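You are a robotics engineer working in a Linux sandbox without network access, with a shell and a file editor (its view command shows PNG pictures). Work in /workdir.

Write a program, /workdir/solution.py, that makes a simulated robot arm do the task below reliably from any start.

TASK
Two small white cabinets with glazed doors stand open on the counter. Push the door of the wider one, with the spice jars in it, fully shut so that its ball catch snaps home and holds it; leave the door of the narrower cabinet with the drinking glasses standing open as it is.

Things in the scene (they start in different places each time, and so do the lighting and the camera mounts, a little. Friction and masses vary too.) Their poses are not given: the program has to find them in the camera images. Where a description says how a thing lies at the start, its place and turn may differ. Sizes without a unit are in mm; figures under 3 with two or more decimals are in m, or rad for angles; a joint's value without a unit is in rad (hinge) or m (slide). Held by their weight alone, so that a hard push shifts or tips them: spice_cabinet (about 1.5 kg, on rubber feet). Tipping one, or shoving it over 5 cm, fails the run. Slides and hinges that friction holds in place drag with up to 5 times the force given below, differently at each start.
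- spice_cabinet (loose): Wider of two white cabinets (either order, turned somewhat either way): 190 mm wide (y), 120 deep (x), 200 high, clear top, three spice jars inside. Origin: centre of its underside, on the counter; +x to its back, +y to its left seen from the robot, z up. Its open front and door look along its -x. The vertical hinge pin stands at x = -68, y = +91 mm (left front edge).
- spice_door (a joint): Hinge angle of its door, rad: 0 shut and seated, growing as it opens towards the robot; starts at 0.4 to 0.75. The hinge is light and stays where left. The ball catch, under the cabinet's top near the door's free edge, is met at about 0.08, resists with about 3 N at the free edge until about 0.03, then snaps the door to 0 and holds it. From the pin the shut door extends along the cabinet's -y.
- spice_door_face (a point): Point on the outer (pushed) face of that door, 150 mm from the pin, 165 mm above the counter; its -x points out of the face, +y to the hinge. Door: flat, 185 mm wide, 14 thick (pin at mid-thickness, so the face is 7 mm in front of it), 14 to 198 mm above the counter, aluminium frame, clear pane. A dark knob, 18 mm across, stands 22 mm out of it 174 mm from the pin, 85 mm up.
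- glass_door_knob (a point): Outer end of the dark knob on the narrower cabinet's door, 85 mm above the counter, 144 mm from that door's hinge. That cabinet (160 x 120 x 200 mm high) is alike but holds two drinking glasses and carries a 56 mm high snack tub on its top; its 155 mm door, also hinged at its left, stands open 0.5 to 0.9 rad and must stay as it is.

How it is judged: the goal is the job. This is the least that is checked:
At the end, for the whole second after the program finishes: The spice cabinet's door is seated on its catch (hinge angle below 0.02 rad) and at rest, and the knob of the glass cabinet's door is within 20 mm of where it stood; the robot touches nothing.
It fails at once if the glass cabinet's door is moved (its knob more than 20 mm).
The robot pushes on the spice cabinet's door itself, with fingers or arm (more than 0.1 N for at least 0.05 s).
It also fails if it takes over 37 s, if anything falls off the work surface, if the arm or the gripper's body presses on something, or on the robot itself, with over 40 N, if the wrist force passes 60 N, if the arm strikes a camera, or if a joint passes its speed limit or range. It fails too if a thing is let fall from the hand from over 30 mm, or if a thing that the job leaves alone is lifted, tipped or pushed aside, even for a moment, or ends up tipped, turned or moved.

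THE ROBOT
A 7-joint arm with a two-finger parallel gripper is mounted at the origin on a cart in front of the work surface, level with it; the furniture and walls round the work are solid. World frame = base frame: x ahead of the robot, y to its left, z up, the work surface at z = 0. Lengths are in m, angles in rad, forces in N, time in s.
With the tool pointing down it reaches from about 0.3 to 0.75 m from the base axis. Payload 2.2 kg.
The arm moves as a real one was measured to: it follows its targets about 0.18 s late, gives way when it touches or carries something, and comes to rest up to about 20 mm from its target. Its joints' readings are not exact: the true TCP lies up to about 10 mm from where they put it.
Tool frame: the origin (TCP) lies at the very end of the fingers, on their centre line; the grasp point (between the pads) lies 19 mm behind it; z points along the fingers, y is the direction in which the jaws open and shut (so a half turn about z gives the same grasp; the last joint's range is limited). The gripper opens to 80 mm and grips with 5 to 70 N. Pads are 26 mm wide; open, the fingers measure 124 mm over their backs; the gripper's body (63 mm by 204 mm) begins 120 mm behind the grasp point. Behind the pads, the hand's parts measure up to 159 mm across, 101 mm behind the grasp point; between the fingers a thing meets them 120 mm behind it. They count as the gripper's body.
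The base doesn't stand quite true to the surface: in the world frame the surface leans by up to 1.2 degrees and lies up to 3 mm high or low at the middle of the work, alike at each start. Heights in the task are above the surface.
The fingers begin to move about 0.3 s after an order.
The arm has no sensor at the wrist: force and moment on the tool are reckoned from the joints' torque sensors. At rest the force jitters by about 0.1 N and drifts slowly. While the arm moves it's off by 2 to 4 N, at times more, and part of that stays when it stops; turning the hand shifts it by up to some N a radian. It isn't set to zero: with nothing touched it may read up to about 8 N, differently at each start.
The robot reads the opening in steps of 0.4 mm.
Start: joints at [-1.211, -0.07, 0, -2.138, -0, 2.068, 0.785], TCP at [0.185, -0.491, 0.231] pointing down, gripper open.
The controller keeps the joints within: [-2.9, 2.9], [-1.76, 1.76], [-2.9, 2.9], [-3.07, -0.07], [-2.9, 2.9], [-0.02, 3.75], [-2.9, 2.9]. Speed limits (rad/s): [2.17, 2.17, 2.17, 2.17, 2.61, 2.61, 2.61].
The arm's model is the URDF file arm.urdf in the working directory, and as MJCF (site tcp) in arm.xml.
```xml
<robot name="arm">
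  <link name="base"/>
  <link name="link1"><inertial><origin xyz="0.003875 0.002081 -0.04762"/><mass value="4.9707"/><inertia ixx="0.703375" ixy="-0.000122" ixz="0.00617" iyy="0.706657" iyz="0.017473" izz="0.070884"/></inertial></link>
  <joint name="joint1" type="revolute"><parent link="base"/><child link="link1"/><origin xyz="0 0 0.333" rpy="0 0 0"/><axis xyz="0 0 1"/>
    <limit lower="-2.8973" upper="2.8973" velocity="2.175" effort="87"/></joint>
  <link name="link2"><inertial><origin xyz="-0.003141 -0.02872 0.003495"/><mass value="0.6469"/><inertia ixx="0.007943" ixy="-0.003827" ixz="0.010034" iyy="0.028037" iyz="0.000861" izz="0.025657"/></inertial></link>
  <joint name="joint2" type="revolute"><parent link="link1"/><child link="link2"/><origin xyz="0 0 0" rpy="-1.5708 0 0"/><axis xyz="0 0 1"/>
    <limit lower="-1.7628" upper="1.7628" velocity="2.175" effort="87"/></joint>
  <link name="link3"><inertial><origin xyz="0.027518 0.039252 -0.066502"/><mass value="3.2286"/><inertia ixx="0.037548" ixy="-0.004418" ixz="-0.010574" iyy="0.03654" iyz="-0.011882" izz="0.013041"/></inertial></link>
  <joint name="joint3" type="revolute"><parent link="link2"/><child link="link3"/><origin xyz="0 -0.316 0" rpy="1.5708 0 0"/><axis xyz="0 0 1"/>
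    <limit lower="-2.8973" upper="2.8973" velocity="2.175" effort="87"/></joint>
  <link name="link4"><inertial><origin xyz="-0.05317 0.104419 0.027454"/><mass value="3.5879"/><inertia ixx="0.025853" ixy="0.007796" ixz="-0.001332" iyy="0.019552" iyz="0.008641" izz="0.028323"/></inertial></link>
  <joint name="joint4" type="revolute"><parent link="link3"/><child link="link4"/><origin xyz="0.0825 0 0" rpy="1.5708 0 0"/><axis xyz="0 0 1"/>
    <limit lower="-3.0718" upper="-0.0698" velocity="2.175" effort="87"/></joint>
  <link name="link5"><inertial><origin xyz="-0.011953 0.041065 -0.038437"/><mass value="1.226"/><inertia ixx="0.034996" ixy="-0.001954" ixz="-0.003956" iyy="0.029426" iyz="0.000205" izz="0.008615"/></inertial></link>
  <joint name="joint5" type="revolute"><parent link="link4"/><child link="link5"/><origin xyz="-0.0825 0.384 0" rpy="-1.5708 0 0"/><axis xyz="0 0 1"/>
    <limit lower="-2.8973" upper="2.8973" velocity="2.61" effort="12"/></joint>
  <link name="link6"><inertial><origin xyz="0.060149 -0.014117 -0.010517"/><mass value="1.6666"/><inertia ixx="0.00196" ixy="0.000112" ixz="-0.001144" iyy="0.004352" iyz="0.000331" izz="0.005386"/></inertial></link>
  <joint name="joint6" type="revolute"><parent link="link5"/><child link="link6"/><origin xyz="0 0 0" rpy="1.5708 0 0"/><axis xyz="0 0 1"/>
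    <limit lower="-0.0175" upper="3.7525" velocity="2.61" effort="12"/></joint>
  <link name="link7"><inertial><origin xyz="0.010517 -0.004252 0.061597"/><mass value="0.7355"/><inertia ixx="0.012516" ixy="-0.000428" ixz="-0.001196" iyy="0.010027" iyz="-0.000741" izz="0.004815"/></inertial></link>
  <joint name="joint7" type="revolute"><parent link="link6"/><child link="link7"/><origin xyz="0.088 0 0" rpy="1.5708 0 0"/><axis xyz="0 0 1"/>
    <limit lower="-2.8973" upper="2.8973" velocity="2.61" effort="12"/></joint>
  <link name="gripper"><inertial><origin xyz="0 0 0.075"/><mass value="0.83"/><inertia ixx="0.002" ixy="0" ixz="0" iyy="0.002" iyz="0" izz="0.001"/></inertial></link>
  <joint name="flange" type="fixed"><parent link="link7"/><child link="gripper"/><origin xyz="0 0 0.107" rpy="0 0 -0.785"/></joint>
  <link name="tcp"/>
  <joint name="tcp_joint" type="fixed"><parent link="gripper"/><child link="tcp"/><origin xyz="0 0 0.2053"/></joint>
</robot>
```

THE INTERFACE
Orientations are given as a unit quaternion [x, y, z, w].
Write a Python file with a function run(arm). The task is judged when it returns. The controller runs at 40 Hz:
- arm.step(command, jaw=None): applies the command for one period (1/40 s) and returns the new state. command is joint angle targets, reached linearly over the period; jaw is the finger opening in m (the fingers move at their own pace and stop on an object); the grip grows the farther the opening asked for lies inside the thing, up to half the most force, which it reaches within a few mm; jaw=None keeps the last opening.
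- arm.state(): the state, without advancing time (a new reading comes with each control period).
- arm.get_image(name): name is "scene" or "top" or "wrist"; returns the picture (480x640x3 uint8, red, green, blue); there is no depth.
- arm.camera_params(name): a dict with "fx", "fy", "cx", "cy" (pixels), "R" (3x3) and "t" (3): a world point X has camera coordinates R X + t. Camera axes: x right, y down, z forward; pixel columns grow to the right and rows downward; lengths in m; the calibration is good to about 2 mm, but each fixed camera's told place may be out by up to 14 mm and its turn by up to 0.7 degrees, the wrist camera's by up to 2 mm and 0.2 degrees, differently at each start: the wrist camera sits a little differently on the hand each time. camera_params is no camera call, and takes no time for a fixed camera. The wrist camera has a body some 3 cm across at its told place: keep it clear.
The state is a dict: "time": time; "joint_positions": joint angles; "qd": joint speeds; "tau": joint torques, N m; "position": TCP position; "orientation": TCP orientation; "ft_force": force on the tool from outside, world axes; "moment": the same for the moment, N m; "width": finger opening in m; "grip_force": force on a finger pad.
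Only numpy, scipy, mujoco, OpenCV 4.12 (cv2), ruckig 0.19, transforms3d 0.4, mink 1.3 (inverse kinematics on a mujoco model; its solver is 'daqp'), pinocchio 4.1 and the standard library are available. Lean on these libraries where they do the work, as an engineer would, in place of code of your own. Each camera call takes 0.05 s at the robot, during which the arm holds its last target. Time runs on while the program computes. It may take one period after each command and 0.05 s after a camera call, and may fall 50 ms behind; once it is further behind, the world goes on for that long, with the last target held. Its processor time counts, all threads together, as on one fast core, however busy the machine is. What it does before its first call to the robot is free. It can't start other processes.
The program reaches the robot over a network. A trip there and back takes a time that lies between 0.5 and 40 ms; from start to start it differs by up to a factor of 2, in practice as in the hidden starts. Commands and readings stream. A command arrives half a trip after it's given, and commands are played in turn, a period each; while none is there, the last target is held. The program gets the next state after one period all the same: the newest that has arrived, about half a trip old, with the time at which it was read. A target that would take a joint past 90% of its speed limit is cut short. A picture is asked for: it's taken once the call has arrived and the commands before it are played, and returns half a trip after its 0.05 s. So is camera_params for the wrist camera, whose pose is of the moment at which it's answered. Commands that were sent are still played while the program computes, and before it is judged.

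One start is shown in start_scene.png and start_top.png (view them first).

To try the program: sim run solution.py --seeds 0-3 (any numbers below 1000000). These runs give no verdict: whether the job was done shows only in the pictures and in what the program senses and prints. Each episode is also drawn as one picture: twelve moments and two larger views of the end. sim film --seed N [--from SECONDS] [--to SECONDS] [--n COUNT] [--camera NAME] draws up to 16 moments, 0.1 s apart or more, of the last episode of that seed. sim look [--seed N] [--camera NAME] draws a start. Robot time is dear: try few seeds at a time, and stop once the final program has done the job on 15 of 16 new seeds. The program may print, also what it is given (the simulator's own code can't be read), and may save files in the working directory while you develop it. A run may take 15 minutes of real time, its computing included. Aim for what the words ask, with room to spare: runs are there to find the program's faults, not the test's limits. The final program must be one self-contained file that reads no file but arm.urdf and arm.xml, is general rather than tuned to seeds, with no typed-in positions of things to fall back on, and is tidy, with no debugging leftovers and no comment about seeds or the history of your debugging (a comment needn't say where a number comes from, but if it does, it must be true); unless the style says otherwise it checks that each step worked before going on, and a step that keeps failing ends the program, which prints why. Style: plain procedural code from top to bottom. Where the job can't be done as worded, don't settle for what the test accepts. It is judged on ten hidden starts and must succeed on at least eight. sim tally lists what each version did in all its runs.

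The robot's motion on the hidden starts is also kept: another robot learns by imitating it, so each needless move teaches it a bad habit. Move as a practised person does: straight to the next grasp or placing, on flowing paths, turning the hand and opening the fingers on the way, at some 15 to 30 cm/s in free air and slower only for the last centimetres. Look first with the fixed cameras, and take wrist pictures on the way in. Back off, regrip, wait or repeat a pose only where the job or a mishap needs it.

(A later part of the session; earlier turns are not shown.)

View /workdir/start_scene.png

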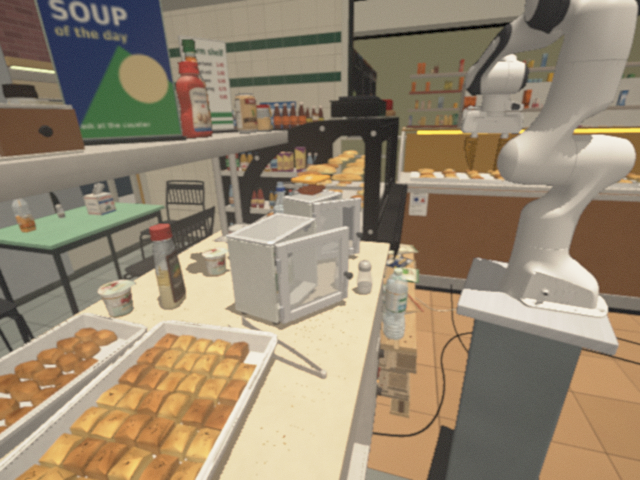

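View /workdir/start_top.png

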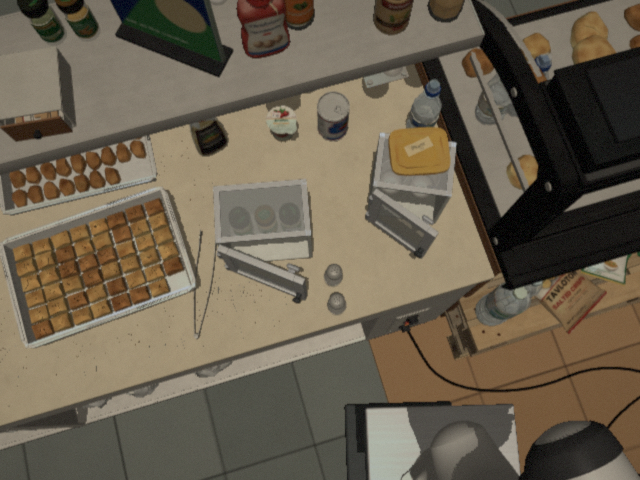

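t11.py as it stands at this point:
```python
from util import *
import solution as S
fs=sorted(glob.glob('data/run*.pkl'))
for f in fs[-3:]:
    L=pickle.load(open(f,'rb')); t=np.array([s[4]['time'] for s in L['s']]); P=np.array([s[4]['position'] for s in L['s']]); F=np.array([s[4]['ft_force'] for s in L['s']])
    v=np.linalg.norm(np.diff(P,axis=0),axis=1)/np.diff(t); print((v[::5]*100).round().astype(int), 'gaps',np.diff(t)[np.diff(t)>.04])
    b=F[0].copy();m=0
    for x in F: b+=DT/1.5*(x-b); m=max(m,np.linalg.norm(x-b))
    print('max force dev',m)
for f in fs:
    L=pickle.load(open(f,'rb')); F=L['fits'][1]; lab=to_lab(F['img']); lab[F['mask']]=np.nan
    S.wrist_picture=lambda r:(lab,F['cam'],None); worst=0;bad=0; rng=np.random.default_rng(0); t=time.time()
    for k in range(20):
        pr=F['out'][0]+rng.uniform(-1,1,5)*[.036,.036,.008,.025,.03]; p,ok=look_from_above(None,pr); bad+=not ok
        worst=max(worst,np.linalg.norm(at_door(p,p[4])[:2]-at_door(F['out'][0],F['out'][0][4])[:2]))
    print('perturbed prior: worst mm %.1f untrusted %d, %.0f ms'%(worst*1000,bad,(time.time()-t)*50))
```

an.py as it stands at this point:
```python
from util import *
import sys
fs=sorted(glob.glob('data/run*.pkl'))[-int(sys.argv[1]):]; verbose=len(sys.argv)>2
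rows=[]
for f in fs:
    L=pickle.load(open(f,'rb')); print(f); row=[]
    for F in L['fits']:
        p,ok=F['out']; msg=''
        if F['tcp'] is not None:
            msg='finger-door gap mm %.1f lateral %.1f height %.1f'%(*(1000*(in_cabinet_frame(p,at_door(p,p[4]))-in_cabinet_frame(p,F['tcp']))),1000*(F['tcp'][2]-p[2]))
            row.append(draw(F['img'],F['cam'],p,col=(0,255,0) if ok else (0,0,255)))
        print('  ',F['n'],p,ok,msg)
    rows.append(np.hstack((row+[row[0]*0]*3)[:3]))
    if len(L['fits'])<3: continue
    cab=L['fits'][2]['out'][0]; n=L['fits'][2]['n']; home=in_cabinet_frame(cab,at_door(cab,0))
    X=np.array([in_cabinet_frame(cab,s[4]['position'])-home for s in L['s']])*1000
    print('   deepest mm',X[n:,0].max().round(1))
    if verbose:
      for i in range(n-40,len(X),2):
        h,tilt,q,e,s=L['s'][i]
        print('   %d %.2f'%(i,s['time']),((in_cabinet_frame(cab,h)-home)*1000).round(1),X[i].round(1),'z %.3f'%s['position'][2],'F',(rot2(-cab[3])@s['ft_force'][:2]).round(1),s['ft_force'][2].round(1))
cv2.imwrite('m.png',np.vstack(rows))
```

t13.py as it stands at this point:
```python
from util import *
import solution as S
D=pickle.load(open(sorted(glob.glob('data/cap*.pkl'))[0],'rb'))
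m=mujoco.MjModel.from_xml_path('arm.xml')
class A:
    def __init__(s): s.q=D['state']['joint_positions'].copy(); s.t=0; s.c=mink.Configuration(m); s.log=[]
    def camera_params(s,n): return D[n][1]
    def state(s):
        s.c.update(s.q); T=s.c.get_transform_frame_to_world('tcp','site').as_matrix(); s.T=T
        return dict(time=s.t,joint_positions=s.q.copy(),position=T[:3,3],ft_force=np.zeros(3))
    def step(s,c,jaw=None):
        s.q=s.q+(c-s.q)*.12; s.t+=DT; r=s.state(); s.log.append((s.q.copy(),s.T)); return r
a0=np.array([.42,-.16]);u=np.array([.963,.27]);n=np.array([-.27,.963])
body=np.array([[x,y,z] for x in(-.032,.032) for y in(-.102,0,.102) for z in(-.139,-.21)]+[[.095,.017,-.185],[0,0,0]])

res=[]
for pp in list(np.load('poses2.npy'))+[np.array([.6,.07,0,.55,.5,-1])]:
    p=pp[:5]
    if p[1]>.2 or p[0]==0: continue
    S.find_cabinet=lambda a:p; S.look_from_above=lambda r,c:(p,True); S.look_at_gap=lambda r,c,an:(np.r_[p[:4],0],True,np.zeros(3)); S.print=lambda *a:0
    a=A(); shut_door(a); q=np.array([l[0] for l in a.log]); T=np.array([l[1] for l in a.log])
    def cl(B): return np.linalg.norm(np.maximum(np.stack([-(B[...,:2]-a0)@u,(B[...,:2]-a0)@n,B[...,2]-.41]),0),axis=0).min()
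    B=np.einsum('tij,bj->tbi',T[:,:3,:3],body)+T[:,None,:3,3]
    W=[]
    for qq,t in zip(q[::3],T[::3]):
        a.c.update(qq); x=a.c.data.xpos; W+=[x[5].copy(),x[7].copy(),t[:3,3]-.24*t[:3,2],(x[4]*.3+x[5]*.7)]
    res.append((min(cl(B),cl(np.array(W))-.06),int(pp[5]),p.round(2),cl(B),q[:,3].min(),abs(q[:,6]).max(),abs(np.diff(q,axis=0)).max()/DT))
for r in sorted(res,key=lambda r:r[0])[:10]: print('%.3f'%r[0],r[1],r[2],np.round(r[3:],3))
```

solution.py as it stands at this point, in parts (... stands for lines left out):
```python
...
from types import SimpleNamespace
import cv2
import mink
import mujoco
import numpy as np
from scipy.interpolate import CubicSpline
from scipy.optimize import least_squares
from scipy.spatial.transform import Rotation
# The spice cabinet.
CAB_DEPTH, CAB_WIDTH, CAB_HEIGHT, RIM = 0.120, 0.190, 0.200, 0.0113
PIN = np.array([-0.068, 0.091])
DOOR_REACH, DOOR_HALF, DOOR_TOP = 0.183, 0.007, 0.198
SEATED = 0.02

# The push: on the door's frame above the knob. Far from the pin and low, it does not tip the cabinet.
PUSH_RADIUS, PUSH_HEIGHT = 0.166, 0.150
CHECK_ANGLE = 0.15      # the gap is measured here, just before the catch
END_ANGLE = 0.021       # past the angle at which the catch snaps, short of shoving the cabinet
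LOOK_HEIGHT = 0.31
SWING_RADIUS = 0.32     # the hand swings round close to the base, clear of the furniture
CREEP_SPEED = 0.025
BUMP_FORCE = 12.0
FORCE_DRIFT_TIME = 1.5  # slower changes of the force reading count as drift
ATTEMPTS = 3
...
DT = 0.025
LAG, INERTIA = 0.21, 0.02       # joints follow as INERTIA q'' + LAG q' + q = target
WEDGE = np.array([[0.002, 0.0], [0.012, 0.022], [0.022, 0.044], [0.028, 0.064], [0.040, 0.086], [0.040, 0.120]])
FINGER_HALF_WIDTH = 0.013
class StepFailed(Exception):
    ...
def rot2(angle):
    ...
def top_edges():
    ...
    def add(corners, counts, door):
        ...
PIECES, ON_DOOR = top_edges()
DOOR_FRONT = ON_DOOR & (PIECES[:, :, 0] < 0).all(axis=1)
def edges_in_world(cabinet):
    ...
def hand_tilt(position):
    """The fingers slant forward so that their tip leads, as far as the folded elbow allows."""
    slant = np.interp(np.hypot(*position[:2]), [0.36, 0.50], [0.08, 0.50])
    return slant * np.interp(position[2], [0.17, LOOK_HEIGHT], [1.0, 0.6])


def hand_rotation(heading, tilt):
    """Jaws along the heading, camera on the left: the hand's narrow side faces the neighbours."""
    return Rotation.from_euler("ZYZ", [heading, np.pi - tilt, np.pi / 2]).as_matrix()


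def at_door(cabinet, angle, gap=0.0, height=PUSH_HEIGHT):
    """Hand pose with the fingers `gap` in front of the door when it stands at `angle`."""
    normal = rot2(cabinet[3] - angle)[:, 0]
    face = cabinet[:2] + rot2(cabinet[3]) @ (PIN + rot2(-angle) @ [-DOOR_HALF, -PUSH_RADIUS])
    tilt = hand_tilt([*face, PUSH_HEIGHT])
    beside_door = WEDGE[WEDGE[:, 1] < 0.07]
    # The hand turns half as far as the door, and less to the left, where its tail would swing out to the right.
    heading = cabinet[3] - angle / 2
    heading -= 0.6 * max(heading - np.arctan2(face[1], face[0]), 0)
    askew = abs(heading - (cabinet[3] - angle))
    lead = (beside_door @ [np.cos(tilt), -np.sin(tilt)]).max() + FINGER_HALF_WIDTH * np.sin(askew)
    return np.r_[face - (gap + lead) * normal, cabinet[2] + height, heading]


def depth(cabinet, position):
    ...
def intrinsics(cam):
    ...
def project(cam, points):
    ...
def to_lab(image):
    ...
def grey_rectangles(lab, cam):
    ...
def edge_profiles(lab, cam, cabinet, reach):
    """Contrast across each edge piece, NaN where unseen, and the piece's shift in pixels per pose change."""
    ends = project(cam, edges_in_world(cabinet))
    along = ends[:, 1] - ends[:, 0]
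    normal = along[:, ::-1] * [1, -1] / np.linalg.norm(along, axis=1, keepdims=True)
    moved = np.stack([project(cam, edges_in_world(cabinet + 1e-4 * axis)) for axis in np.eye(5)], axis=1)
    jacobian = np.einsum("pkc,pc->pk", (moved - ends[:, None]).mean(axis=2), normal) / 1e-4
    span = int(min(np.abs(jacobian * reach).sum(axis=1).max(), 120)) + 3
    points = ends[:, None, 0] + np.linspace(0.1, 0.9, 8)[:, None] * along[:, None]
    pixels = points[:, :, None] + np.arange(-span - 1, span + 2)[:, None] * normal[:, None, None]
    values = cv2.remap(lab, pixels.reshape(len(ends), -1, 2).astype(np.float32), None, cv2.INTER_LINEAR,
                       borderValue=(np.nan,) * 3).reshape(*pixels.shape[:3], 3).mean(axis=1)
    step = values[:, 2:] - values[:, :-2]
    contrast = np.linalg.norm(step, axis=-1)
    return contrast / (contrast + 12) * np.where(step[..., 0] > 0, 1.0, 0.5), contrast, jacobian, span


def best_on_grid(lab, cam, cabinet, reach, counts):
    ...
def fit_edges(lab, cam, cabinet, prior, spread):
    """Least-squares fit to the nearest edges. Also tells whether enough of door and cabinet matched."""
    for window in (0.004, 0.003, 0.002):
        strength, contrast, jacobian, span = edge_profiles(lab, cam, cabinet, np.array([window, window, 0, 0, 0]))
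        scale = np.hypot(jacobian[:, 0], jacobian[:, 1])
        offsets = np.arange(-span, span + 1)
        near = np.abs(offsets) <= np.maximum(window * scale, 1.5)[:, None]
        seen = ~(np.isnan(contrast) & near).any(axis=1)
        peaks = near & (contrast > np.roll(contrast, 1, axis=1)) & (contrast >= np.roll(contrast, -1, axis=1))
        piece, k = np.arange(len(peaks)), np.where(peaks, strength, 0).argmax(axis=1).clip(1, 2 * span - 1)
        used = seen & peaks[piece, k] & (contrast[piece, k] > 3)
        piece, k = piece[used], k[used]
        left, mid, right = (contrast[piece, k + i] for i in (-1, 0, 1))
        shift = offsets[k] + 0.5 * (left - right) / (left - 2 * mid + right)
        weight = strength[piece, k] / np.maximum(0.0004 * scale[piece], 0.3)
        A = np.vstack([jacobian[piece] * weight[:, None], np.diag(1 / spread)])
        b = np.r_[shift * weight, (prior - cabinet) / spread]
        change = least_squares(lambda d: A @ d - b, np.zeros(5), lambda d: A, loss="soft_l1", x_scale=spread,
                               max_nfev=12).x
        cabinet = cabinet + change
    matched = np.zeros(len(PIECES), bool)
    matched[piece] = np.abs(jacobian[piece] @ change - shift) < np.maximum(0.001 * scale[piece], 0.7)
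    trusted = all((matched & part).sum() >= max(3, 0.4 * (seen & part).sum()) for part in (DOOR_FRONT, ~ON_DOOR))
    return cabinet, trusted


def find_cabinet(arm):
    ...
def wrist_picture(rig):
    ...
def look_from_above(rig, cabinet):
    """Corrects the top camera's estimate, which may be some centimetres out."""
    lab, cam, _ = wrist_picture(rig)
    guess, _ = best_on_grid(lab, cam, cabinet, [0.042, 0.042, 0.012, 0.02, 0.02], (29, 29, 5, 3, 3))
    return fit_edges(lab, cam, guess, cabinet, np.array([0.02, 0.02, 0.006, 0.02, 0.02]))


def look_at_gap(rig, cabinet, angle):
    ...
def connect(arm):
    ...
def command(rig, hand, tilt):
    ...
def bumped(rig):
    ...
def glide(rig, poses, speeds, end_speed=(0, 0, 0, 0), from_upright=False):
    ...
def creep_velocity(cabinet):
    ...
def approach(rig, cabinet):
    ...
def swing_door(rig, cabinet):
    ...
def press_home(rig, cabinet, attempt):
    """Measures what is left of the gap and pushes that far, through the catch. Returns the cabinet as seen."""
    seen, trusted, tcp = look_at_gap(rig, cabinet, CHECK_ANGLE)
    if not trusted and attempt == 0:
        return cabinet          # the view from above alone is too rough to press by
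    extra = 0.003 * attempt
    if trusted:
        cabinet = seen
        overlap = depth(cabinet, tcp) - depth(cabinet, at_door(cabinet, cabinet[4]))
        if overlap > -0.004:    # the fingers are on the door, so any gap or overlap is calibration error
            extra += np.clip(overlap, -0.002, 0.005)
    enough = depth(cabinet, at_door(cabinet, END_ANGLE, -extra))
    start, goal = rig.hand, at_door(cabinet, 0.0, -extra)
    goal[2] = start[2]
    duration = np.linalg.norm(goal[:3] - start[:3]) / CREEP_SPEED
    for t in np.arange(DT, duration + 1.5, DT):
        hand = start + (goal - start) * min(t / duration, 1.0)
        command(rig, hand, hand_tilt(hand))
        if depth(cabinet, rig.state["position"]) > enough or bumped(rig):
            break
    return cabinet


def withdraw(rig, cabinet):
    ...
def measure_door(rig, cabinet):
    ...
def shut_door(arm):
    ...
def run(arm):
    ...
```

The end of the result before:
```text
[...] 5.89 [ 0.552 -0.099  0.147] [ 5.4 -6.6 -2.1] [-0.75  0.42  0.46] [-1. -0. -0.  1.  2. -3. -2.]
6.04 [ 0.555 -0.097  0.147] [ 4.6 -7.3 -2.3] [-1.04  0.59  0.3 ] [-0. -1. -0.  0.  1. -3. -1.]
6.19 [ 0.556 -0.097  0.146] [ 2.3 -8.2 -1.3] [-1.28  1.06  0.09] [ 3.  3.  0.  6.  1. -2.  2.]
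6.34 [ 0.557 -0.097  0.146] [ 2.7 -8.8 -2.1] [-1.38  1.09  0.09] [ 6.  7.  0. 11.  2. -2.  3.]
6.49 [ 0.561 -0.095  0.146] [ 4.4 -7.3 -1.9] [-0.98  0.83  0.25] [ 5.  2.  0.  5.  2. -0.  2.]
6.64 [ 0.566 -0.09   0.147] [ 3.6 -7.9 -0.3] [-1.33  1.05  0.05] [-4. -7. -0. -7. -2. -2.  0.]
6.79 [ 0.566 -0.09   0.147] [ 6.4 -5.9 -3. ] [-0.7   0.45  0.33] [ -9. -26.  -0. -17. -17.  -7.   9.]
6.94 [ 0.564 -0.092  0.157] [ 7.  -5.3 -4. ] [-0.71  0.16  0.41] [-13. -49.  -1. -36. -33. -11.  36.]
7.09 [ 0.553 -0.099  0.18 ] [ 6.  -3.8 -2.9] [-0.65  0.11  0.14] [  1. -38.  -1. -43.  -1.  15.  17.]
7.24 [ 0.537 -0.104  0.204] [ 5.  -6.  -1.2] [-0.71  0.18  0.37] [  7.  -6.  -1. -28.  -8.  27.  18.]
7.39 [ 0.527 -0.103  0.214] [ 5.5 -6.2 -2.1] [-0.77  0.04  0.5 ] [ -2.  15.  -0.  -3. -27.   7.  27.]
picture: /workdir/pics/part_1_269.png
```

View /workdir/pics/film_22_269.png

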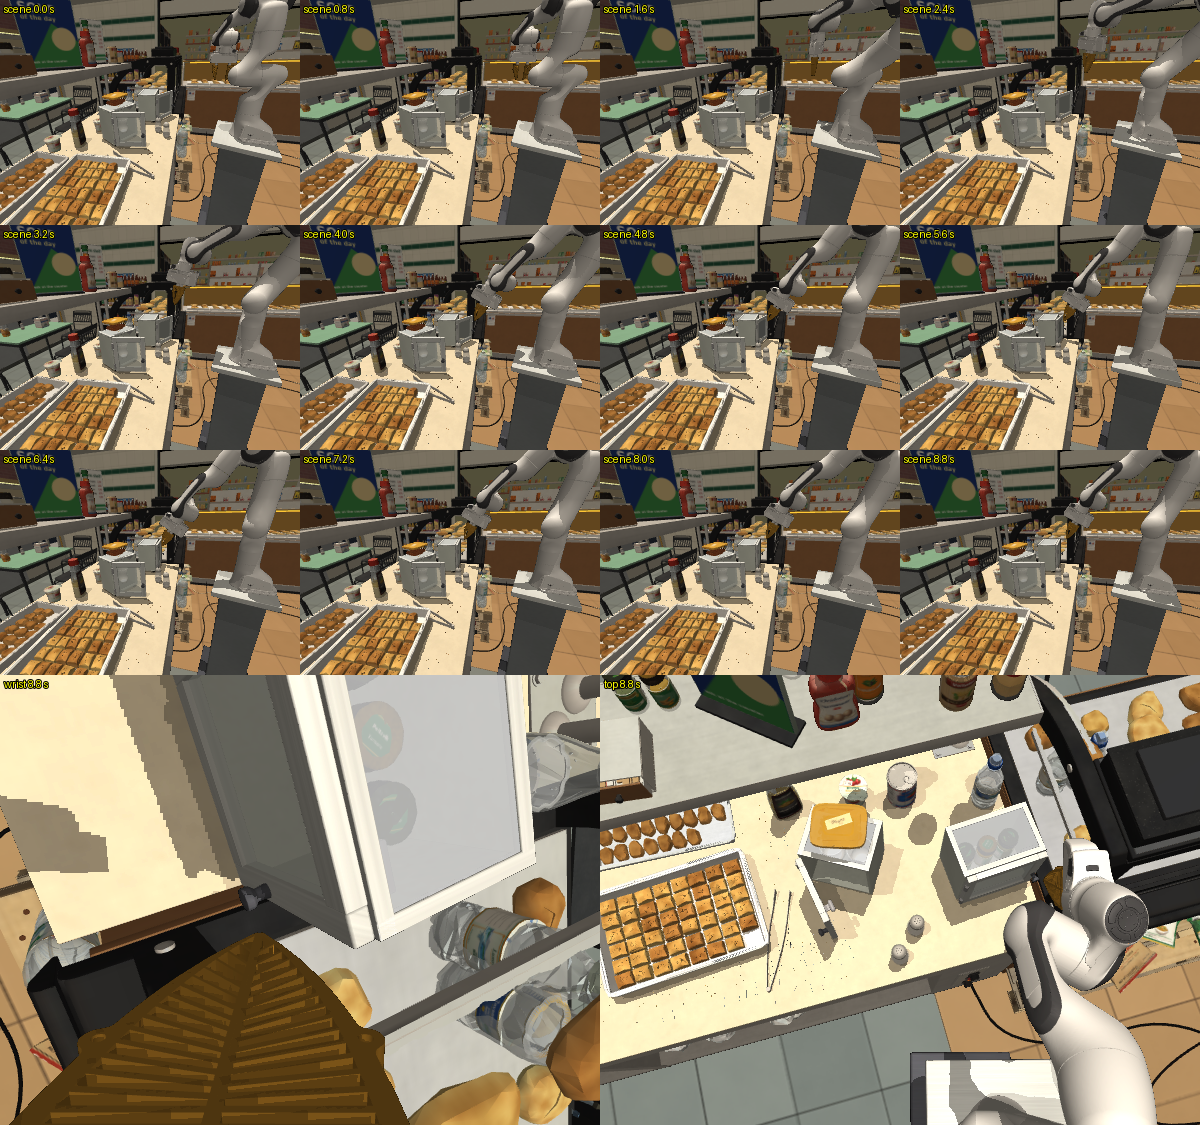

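```bash
cd /workdir; python - <<'E'
s=open('solution.py').read()
def rep(a,b):
    global s
    assert a in s,a
    s=s.replace(a,b)
rep('''    """The fingers slant forward so that their tip leads, as far as the folded elbow allows."""
    slant = np.interp(np.hypot(*position[:2]), [0.36, 0.50], [0.08, 0.50])
    return slant * np.interp(position[2], [0.17, LOOK_HEIGHT], [1.0, 0.6])
''','''    """Forward slant and sideways lean of the hand.

    The fingers slant so that their tip leads, as far as the folded elbow allows. Towards the right
    end of the counter the hand leans left, away from the display case.
    """
    slant = np.interp(np.hypot(*position[:2]), [0.36, 0.50], [0.08, 0.50])
    slant *= np.interp(position[2], [0.17, LOOK_HEIGHT], [1.0, 0.6])
    return np.array([slant, np.interp(position[1], [-0.09, 0.04], [0.25, 0.0])])
''')
rep('''    return Rotation.from_euler("ZYZ", [heading, np.pi - tilt, np.pi / 2]).as_matrix()''','''    turn = Rotation.from_euler("ZXY", [heading, -tilt[1], np.pi - tilt[0]])
    return (turn * Rotation.from_euler("z", np.pi / 2)).as_matrix()''')
rep("    tilt = hand_tilt([*face, PUSH_HEIGHT])\n","    slant = hand_tilt([*face, PUSH_HEIGHT])[0]\n")
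rep("[np.cos(tilt), -np.sin(tilt)]","[np.cos(slant), -np.sin(slant)]")
rep("0.166, 0.150","0.159, 0.150")
rep('''    start, goal = rig.hand, at_door(cabinet, 0.0, -extra)
    goal[2] = start[2]
    duration = np.linalg.norm(goal[:3] - start[:3]) / CREEP_SPEED
    for t in np.arange(DT, duration + 1.5, DT):
        hand = start + (goal - start) * min(t / duration, 1.0)
''','''    start = rig.hand
    duration = max(depth(cabinet, at_door(cabinet, 0.0, -extra)) - depth(cabinet, start), 0) / CREEP_SPEED
    for t in np.arange(DT, duration + 1.5, DT):
        hand = start + creep_velocity(cabinet) * min(t, duration)
''')
rep("[0.042, 0.042, 0.012, 0.02, 0.02], (29, 29, 5, 3, 3)","[0.051, 0.051, 0.009, 0.02, 0.02], (35, 35, 3, 3, 3)")
rep("max(), 120)","max(), 140)")
open('solution.py','w').write(s)
t=open('t13.py').read().replace("np.array([.6,.07,0,.55,.5,-1])","np.array([.6,.07,0,.55,.5,-1]),np.array([.616,0,0,.33,.57,-2])").replace("abs(q[:,6]).max(),","abs(q[:,6]).max(),q[:,5].max(),B[:,:-1,2].min(),")
open('t13.py','w').write(t)
t=open('t11.py').read().replace('fs[-3:]','[]').replace('.036,.036','.045,.045').replace('range(20)','range(12)').replace('*50)','*83)')
open('t11.py','w').write(t)
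E
OMP_NUM_THREADS=1 python t13.py; OMP_NUM_THREADS=1 python t11.py
```

```text
0.024 -2 [0.62 0.   0.   0.33 0.57] [ 0.024 -2.801  0.785  3.019  0.213  0.966]
0.058 244 [ 0.61  0.07 -0.    0.32  0.62] [ 0.058 -2.834  0.815  3.064  0.218  0.965]
0.059 269 [ 0.62  0.04 -0.    0.31  0.56] [ 0.059 -2.814  0.785  3.044  0.216  0.958]
0.060 -1 [0.6  0.07 0.   0.55 0.5 ] [ 0.06  -2.827  1.014  3.094  0.217  0.953]
0.060 224 [ 0.58  0.09 -0.    0.11  0.46] [ 0.06  -2.841  0.785  3.058  0.221  0.964]
0.060 212 [ 0.61  0.01 -0.   -0.09  0.66] [ 0.06  -2.779  0.785  2.92   0.216  0.968]
0.061 220 [ 0.59  0.16 -0.    0.54  0.46] [ 0.061 -2.828  1.329  3.033  0.223  0.942]
0.062 241 [ 0.61  0.14 -0.    0.39  0.44] [ 0.062 -2.831  1.143  3.056  0.223  0.944]
0.062 271 [ 0.59  0.05 -0.   -0.04  0.58] [ 0.062 -2.813  0.785  2.971  0.22   0.968]
0.062 262 [ 0.59  0.19 -0.    0.64  0.41] [ 0.062 -2.796  1.385  3.026  0.223  0.94 ]
perturbed prior: worst mm 0.2 untrusted 0, 55 ms
perturbed prior: worst mm 0.3 untrusted 0, 65 ms
perturbed prior: worst mm 0.2 untrusted 0, 66 ms
perturbed prior: worst mm 0.2 untrusted 0, 64 ms
perturbed prior: worst mm 0.5 untrusted 0, 66 ms
perturbed prior: worst mm 0.3 untrusted 0, 53 ms
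perturbed prior: worst mm 0.2 untrusted 0, 32 ms
perturbed prior: worst mm 0.2 untrusted 0, 62 ms
perturbed prior: worst mm 0.1 untrusted 0, 71 ms
perturbed prior: worst mm 0.1 untrusted 0, 69 ms
perturbed prior: worst mm 0.1 untrusted 0, 72 ms
perturbed prior: worst mm 0.2 untrusted 0, 69 ms
perturbed prior: worst mm 0.1 untrusted 0, 51 ms
```

```bash
cd /workdir; cat solution.py dev.py > d.py; sim run d.py --seeds 269,212; python an.py 2
```

View /workdir/m.png

```text
seed 269: ran (8.46 s, 0.19 s of it while the program computed)
  peaks (forces smoothed over 0.04 s; joint_speed as a share of its limit): {'wrist_N': 5.53, 'joint_speed': 0.5}
  printed:
    spice cabinet at (0.617, -0.003), yaw 0.33, door 0.57 rad
    push 1: door at 0.003 rad
    /workdir/data/run1799223270.82.pkl
seed 212: ran (8.8 s, 0.13 s of it while the program computed)
  peaks (forces smoothed over 0.04 s; joint_speed as a share of its limit): {'wrist_N': 6.82, 'joint_speed': 0.63}
  printed:
    spice cabinet at (0.589, 0.007), yaw -0.00, door 0.67 rad
    push 1: door at 0.001 rad
    /workdir/data/run1799223279.49.pkl
seed 212 drawn, picture: /workdir/pics/film_24_212.png
seed 269 drawn, picture: /workdir/pics/film_24_269.png
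2 run
data/run1799223270.82.pkl
   0 [ 0.6134  0.0196 -0.003   0.3324  0.5639] True 
   100 [ 0.6165 -0.0034  0.0015  0.3296  0.5657] True finger-door gap mm 32.8 lateral -29.8 height 313.8
   190 [ 0.614   0.0092 -0.0008  0.3429  0.21  ] True finger-door gap mm 2.0 lateral 11.6 height 151.2
   269 [ 0.6167  0.0055 -0.0015  0.3412  0.0026] True finger-door gap mm 42.7 lateral -4.2 height 213.9
   deepest mm 0.5
data/run1799223279.49.pkl
   0 [ 0.5879  0.0143  0.0003 -0.0196  0.6623] True 
   102 [ 0.5887  0.0075  0.0018 -0.0043  0.6686] True finger-door gap mm 28.8 lateral -9.0 height 313.9
   206 [ 0.5873  0.0138 -0.0008  0.0027  0.2021] True finger-door gap mm 1.3 lateral 6.7 height 151.4
   285 [0.5861 0.0135 0.0025 0.0004 0.0008] True finger-door gap mm 37.4 lateral 3.1 height 213.4
   deepest mm 0.2
```

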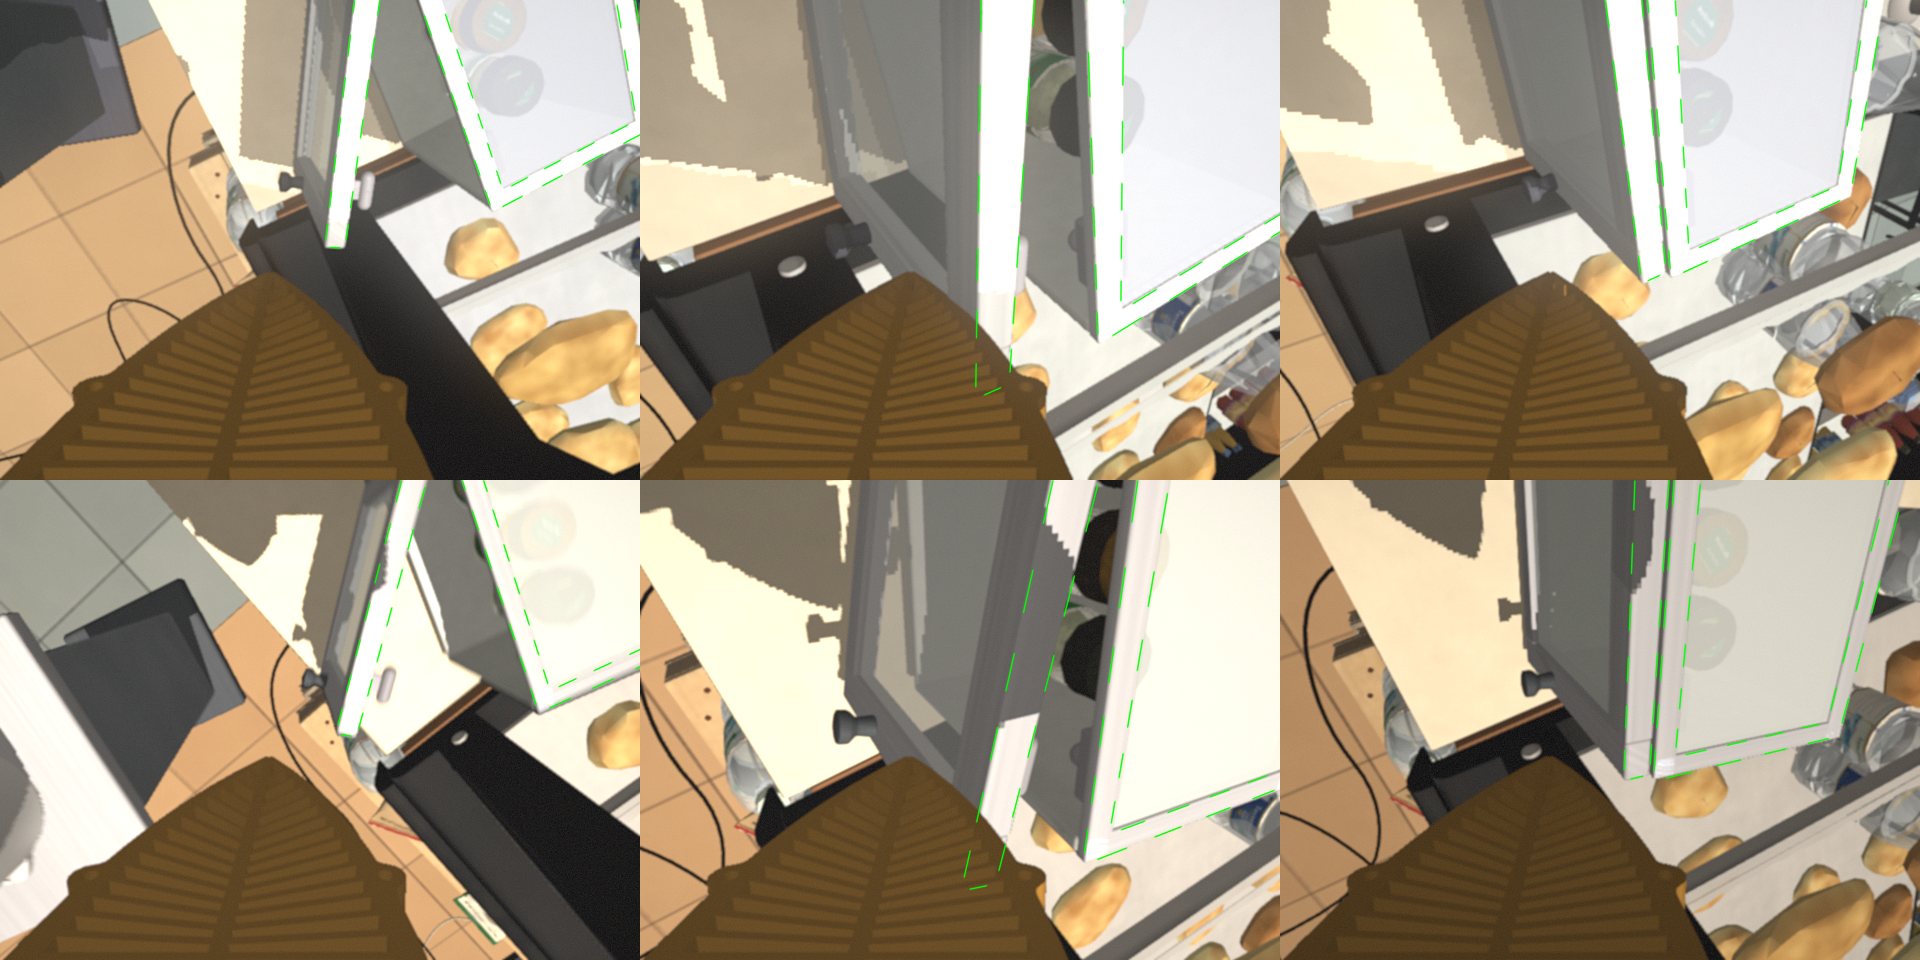

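```bash
cd /workdir; python - <<'E'
s=open('solution.py').read()
def rep(a,b):
    global s
    assert a in s,a
    s=s.replace(a,b)
rep('''    trusted = all((matched & part).sum() >= max(3, 0.4 * (seen & part).sum()) for part in (DOOR_FRONT, ~ON_DOOR))
    return cabinet, trusted
''','''    body, front, back = ((matched & part).sum() >= max(3, 0.4 * (seen & part).sum())
                         for part in (~ON_DOOR, DOOR_FRONT, ON_DOOR & ~DOOR_FRONT))
    # A shut door's back edge merges with the cabinet's front edge, so it proves nothing.
    return cabinet, body and (front or (back and cabinet[4] > 0.05))
''')
open('solution.py','w').write(s)
E
python -m pyflakes solution.py 2>&1 | head -3; awk 'length>120' solution.py; sim run solution.py --seeds 5000-5007 | grep -v drawn
```

```text
seed 5000: ran (9.47 s, 0.23 s of it while the program computed)
  peaks (forces smoothed over 0.04 s; joint_speed as a share of its limit): {'wrist_N': 5.84, 'joint_speed': 0.5}
  printed:
    spice cabinet at (0.630, 0.052), yaw -0.56, door 0.64 rad
    push 1: door at 0.002 rad
seed 5001: ran (9.07 s, 0.16 s of it while the program computed)
  peaks (forces smoothed over 0.04 s; joint_speed as a share of its limit): {'wrist_N': 5.92, 'joint_speed': 0.46}
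  printed:
    spice cabinet at (0.647, 0.107), yaw 0.43, door 0.70 rad
    push 1: door at 0.002 rad
seed 5002: ran (10.12 s, 0.18 s of it while the program computed)
  peaks (forces smoothed over 0.04 s; joint_speed as a share of its limit): {'wrist_N': 5.94, 'joint_speed': 0.48}
  printed:
    spice cabinet at (0.620, 0.365), yaw 0.17, door 0.75 rad
    push 1: door at 0.001 rad
seed 5003: ran (9.83 s, 0.15 s of it while the program computed)
  peaks (forces smoothed over 0.04 s; joint_speed as a share of its limit): {'wrist_N': 4.83, 'joint_speed': 0.5}
  printed:
    spice cabinet at (0.561, 0.244), yaw -0.49, door 0.61 rad
    push 1: door at 0.000 rad
seed 5004: ran (8.82 s, 0.3 s of it while the program computed)
  peaks (forces smoothed over 0.04 s; joint_speed as a share of its limit): {'wrist_N': 5.22, 'joint_speed': 0.46}
  printed:
    spice cabinet at (0.610, 0.099), yaw 0.31, door 0.56 rad
    push 1: door at 0.002 rad
seed 5005: ran (9.32 s, 0.26 s of it while the program computed)
  peaks (forces smoothed over 0.04 s; joint_speed as a share of its limit): {'wrist_N': 5.44, 'joint_speed': 0.47}
  printed:
    spice cabinet at (0.592, 0.133), yaw 0.23, door 0.73 rad
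    push 1: door at 0.003 rad
seed 5006: ran (9.22 s, 0.23 s of it while the program computed)
  peaks (forces smoothed over 0.04 s; joint_speed as a share of its limit): {'wrist_N': 5.64, 'joint_speed': 0.49}
  printed:
    spice cabinet at (0.592, 0.289), yaw 0.08, door 0.45 rad
    push 1: door at 0.001 rad
seed 5007: ran (9.25 s, 0.23 s of it while the program computed)
  peaks (forces smoothed over 0.04 s; joint_speed as a share of its limit): {'wrist_N': 6.41, 'joint_speed': 0.48}
  printed:
    spice cabinet at (0.633, 0.044), yaw -0.21, door 0.73 rad
    push 1: door at 0.001 rad
8 run
```

```bash
cd /workdir; sim run solution.py --seeds 5008-5015 | grep -v drawn; for s in $(seq 5000 5015); do echo $s $(sim look --seed $s --camera top); done > l2.txt; python - <<'E'
import cv2,glob,numpy as np
out=[]
for l in open('l2.txt'):
    sd,_,f=l.split(); a=cv2.imread(f); e=cv2.imread(glob.glob(f'pics/film_*_{sd}.png')[0]); e=e[-450:]
    w=cv2.resize(e[:,:600],(307,230),interpolation=cv2.INTER_AREA); t=cv2.resize(e[:,600:],(640,480))
    r=np.hstack([cv2.convertScaleAbs(a[100:330,180:500],alpha=1.3),t[100:330,180:500],w]); cv2.putText(r,sd,(2,225),0,.6,(255,0,0),2); out.append(r)
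cv2.imwrite('m.png',np.vstack([np.hstack(out[i:i+2]) for i in range(0,16,2)]))
E
sim tally solution.py
```

View /workdir/m.png

```text
seed 5008: ran (9.86 s, 0.25 s of it while the program computed)
  peaks (forces smoothed over 0.04 s; joint_speed as a share of its limit): {'wrist_N': 5.31, 'joint_speed': 0.49}
  printed:
    spice cabinet at (0.622, 0.308), yaw 0.20, door 0.71 rad
    push 1: door at 0.003 rad
seed 5009: ran (8.81 s, 0.21 s of it while the program computed)
  peaks (forces smoothed over 0.04 s; joint_speed as a share of its limit): {'wrist_N': 4.94, 'joint_speed': 0.64}
  printed:
    spice cabinet at (0.600, 0.077), yaw -0.14, door 0.58 rad
    push 1: door at 0.001 rad
seed 5010: ran (8.9 s, 0.28 s of it while the program computed)
  peaks (forces smoothed over 0.04 s; joint_speed as a share of its limit): {'wrist_N': 5.95, 'joint_speed': 0.48}
  printed:
    spice cabinet at (0.560, 0.128), yaw -0.32, door 0.46 rad
    push 1: door at 0.000 rad
seed 5011: ran (10.37 s, 0.28 s of it while the program computed)
  peaks (forces smoothed over 0.04 s; joint_speed as a share of its limit): {'wrist_N': 5.51, 'joint_speed': 0.5}
  printed:
    spice cabinet at (0.667, 0.330), yaw -0.09, door 0.75 rad
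    push 1: door at 0.002 rad
seed 5012: ran (9.83 s, 0.42 s of it while the program computed)
  peaks (forces smoothed over 0.04 s; joint_speed as a share of its limit): {'wrist_N': 6.28, 'joint_speed': 0.49}
  printed:
    spice cabinet at (0.622, 0.319), yaw -0.17, door 0.44 rad
    push 1: door at 0.000 rad
seed 5013: ran (9.67 s, 0.12 s of it while the program computed)
  peaks (forces smoothed over 0.04 s; joint_speed as a share of its limit): {'wrist_N': 5.37, 'joint_speed': 0.49}
  printed:
    spice cabinet at (0.588, 0.350), yaw -0.11, door 0.50 rad
    push 1: door at 0.001 rad
seed 5014: ran (10.01 s, 0.06 s of it while the program computed)
  peaks (forces smoothed over 0.04 s; joint_speed as a share of its limit): {'wrist_N': 5.99, 'joint_speed': 0.5}
  printed:
    spice cabinet at (0.648, 0.276), yaw -0.30, door 0.71 rad
    push 1: door at 0.000 rad
seed 5015: ran (8.71 s, 0.17 s of it while the program computed)
  peaks (forces smoothed over 0.04 s; joint_speed as a share of its limit): {'wrist_N': 4.99, 'joint_speed': 0.56}
  printed:
    spice cabinet at (0.607, 0.060), yaw -0.36, door 0.50 rad
    push 1: door at 0.001 rad
8 run
version 1, cap.py: 6 runs, on seeds 0-5; peak wrist force 0 N, highest fall 0 mm, largest shift of a thing to be left alone 2 mm
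version 2, exp1.py: 3 runs, on seeds 2-4; peak wrist force 1 N, highest fall 0 mm, largest shift of a thing to be left alone 3 mm
version 3, d.py: 2 runs, on seeds 2-3; peak wrist force 5 N, highest fall 0 mm, largest shift of a thing to be left alone 3 mm
version 4, d.py: 2 runs, on seeds 4-5; peak wrist force 4 N, highest fall 0 mm, largest shift of a thing to be left alone 3 mm
version 5, d_retry.py: 1 runs, on seeds 0; peak wrist force 6 N, highest fall 0 mm, largest shift of a thing to be left alone 3 mm
version 6, d.py: 3 runs, on seeds 120-122; peak wrist force 6 N, highest fall 0 mm, largest shift of a thing to be left alone 3 mm
version 7, d.py: 5 runs, on seeds 201,233,257,262,269; peak wrist force 6 N, highest fall 0 mm, largest shift of a thing to be left alone 3 mm
version 8, d.py: 2 runs, on seeds 212,269; peak wrist force 7 N, highest fall 0 mm, largest shift of a thing to be left alone 3 mm
version 9, solution.py as it stands: 16 runs, on seeds 5000-5015; peak wrist force 6 N, highest fall 0 mm, largest shift of a thing to be left alone 3 mm
```

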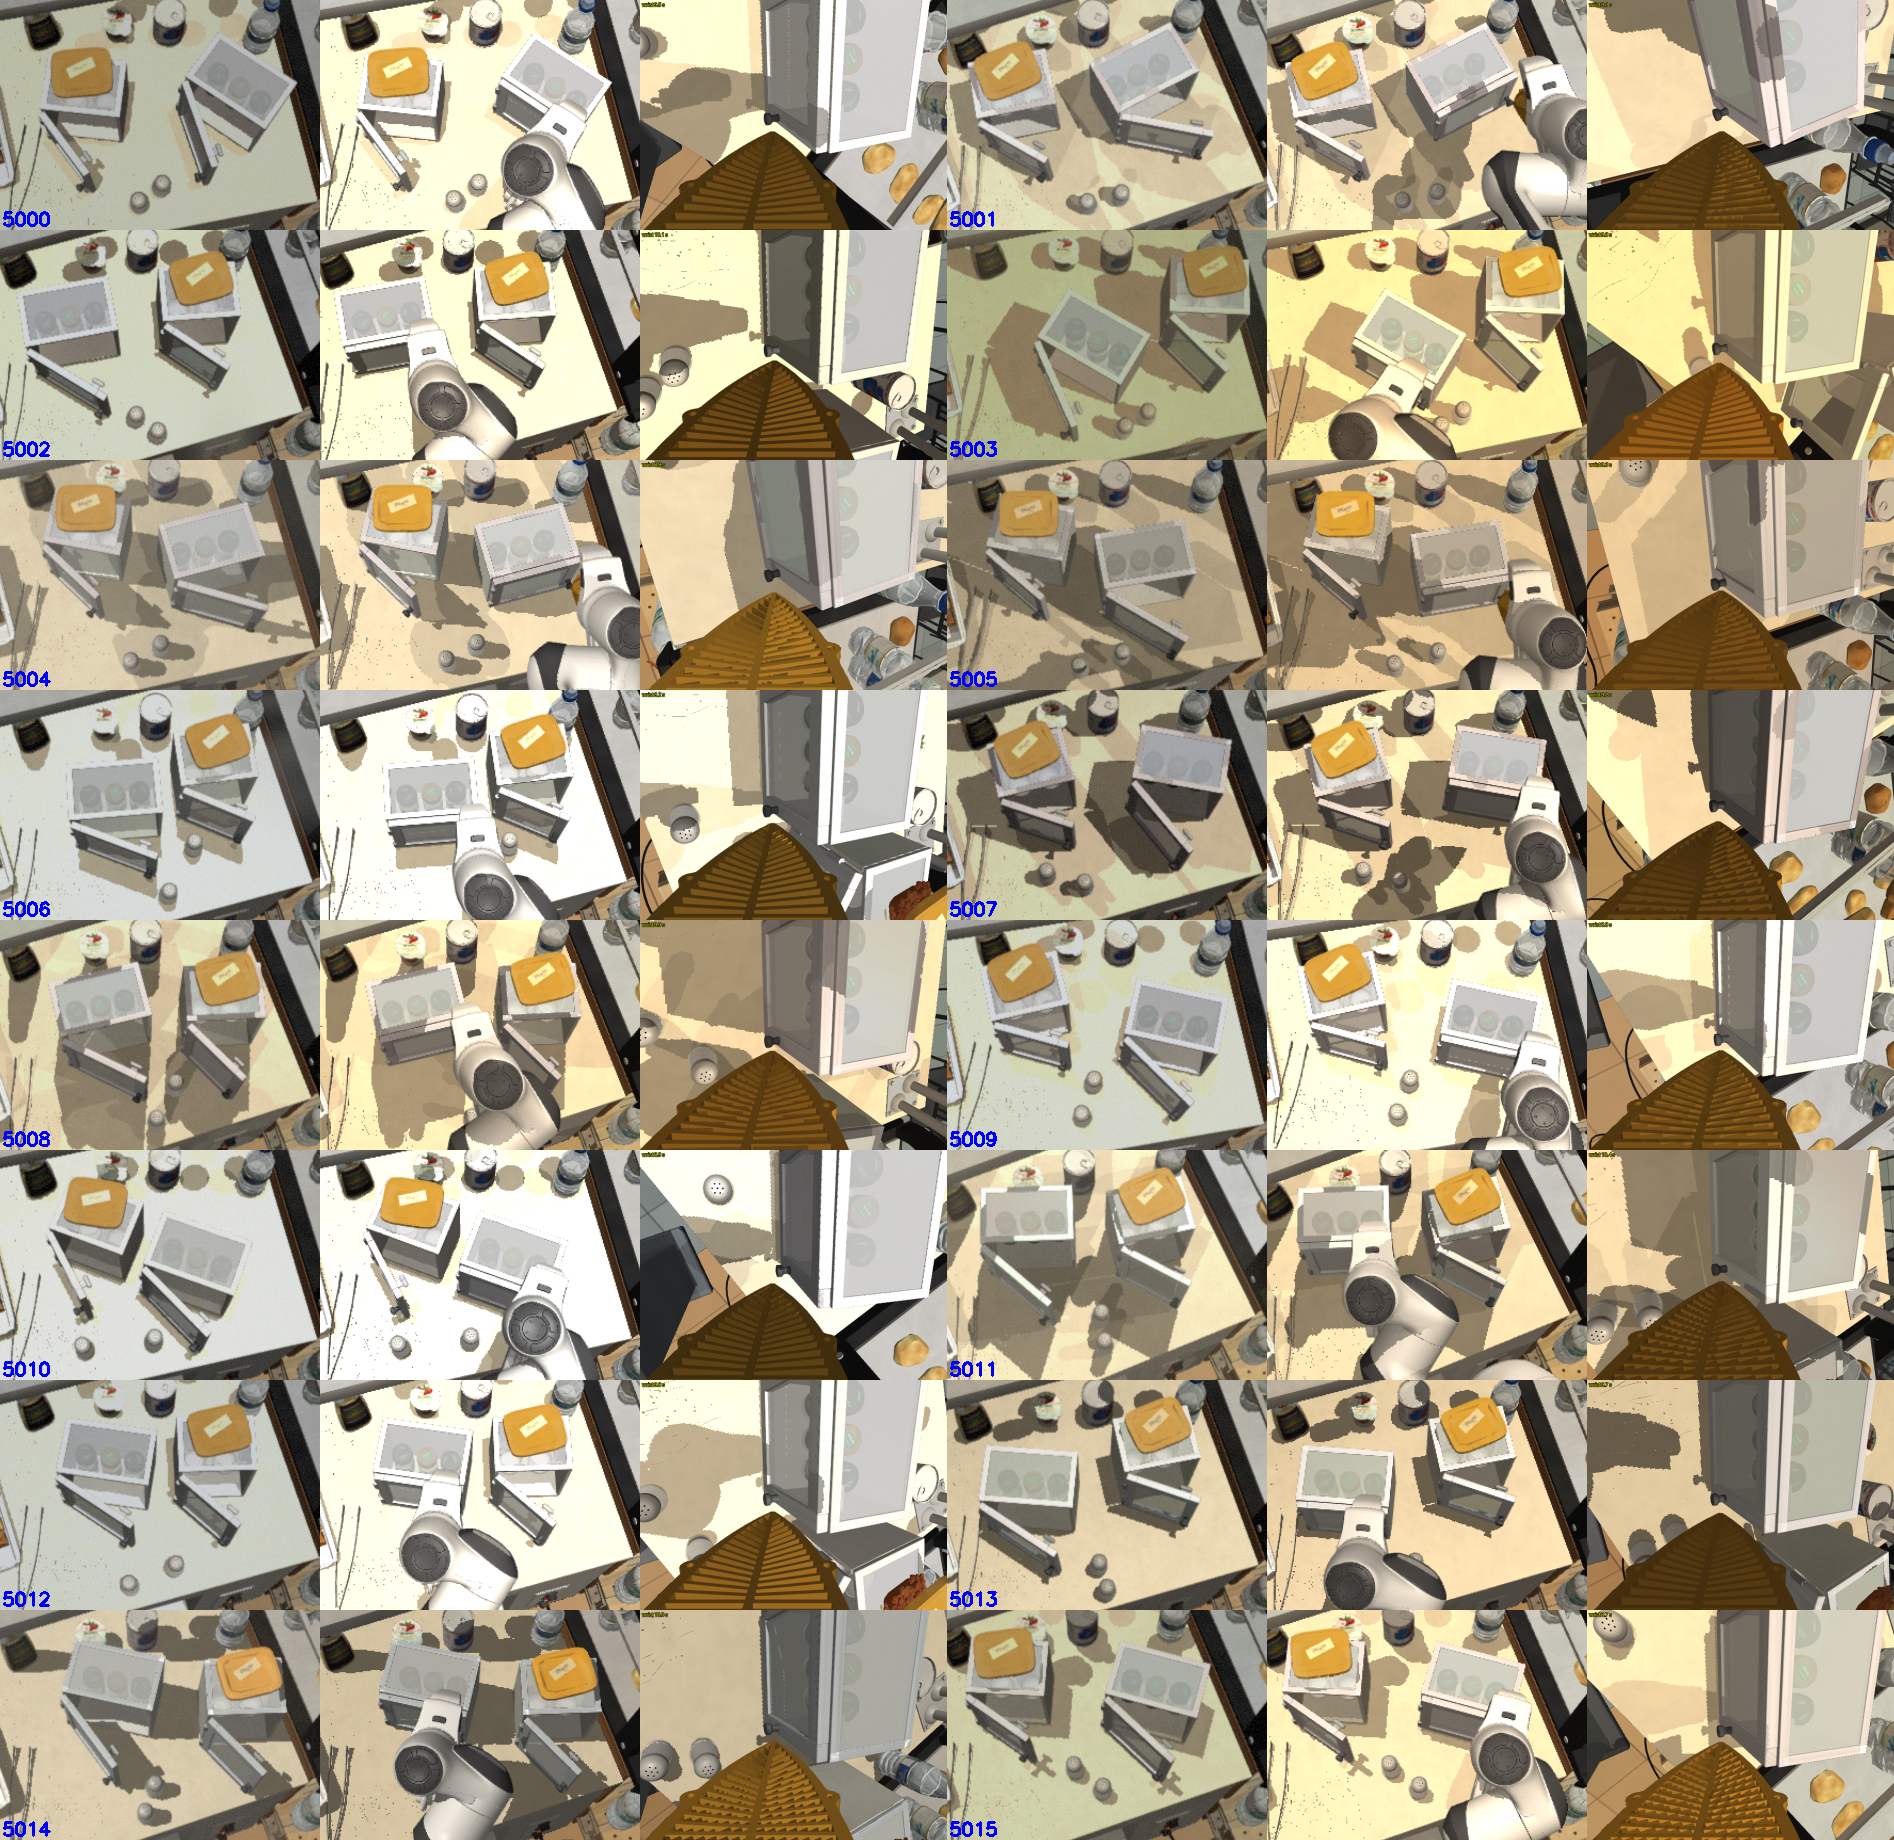

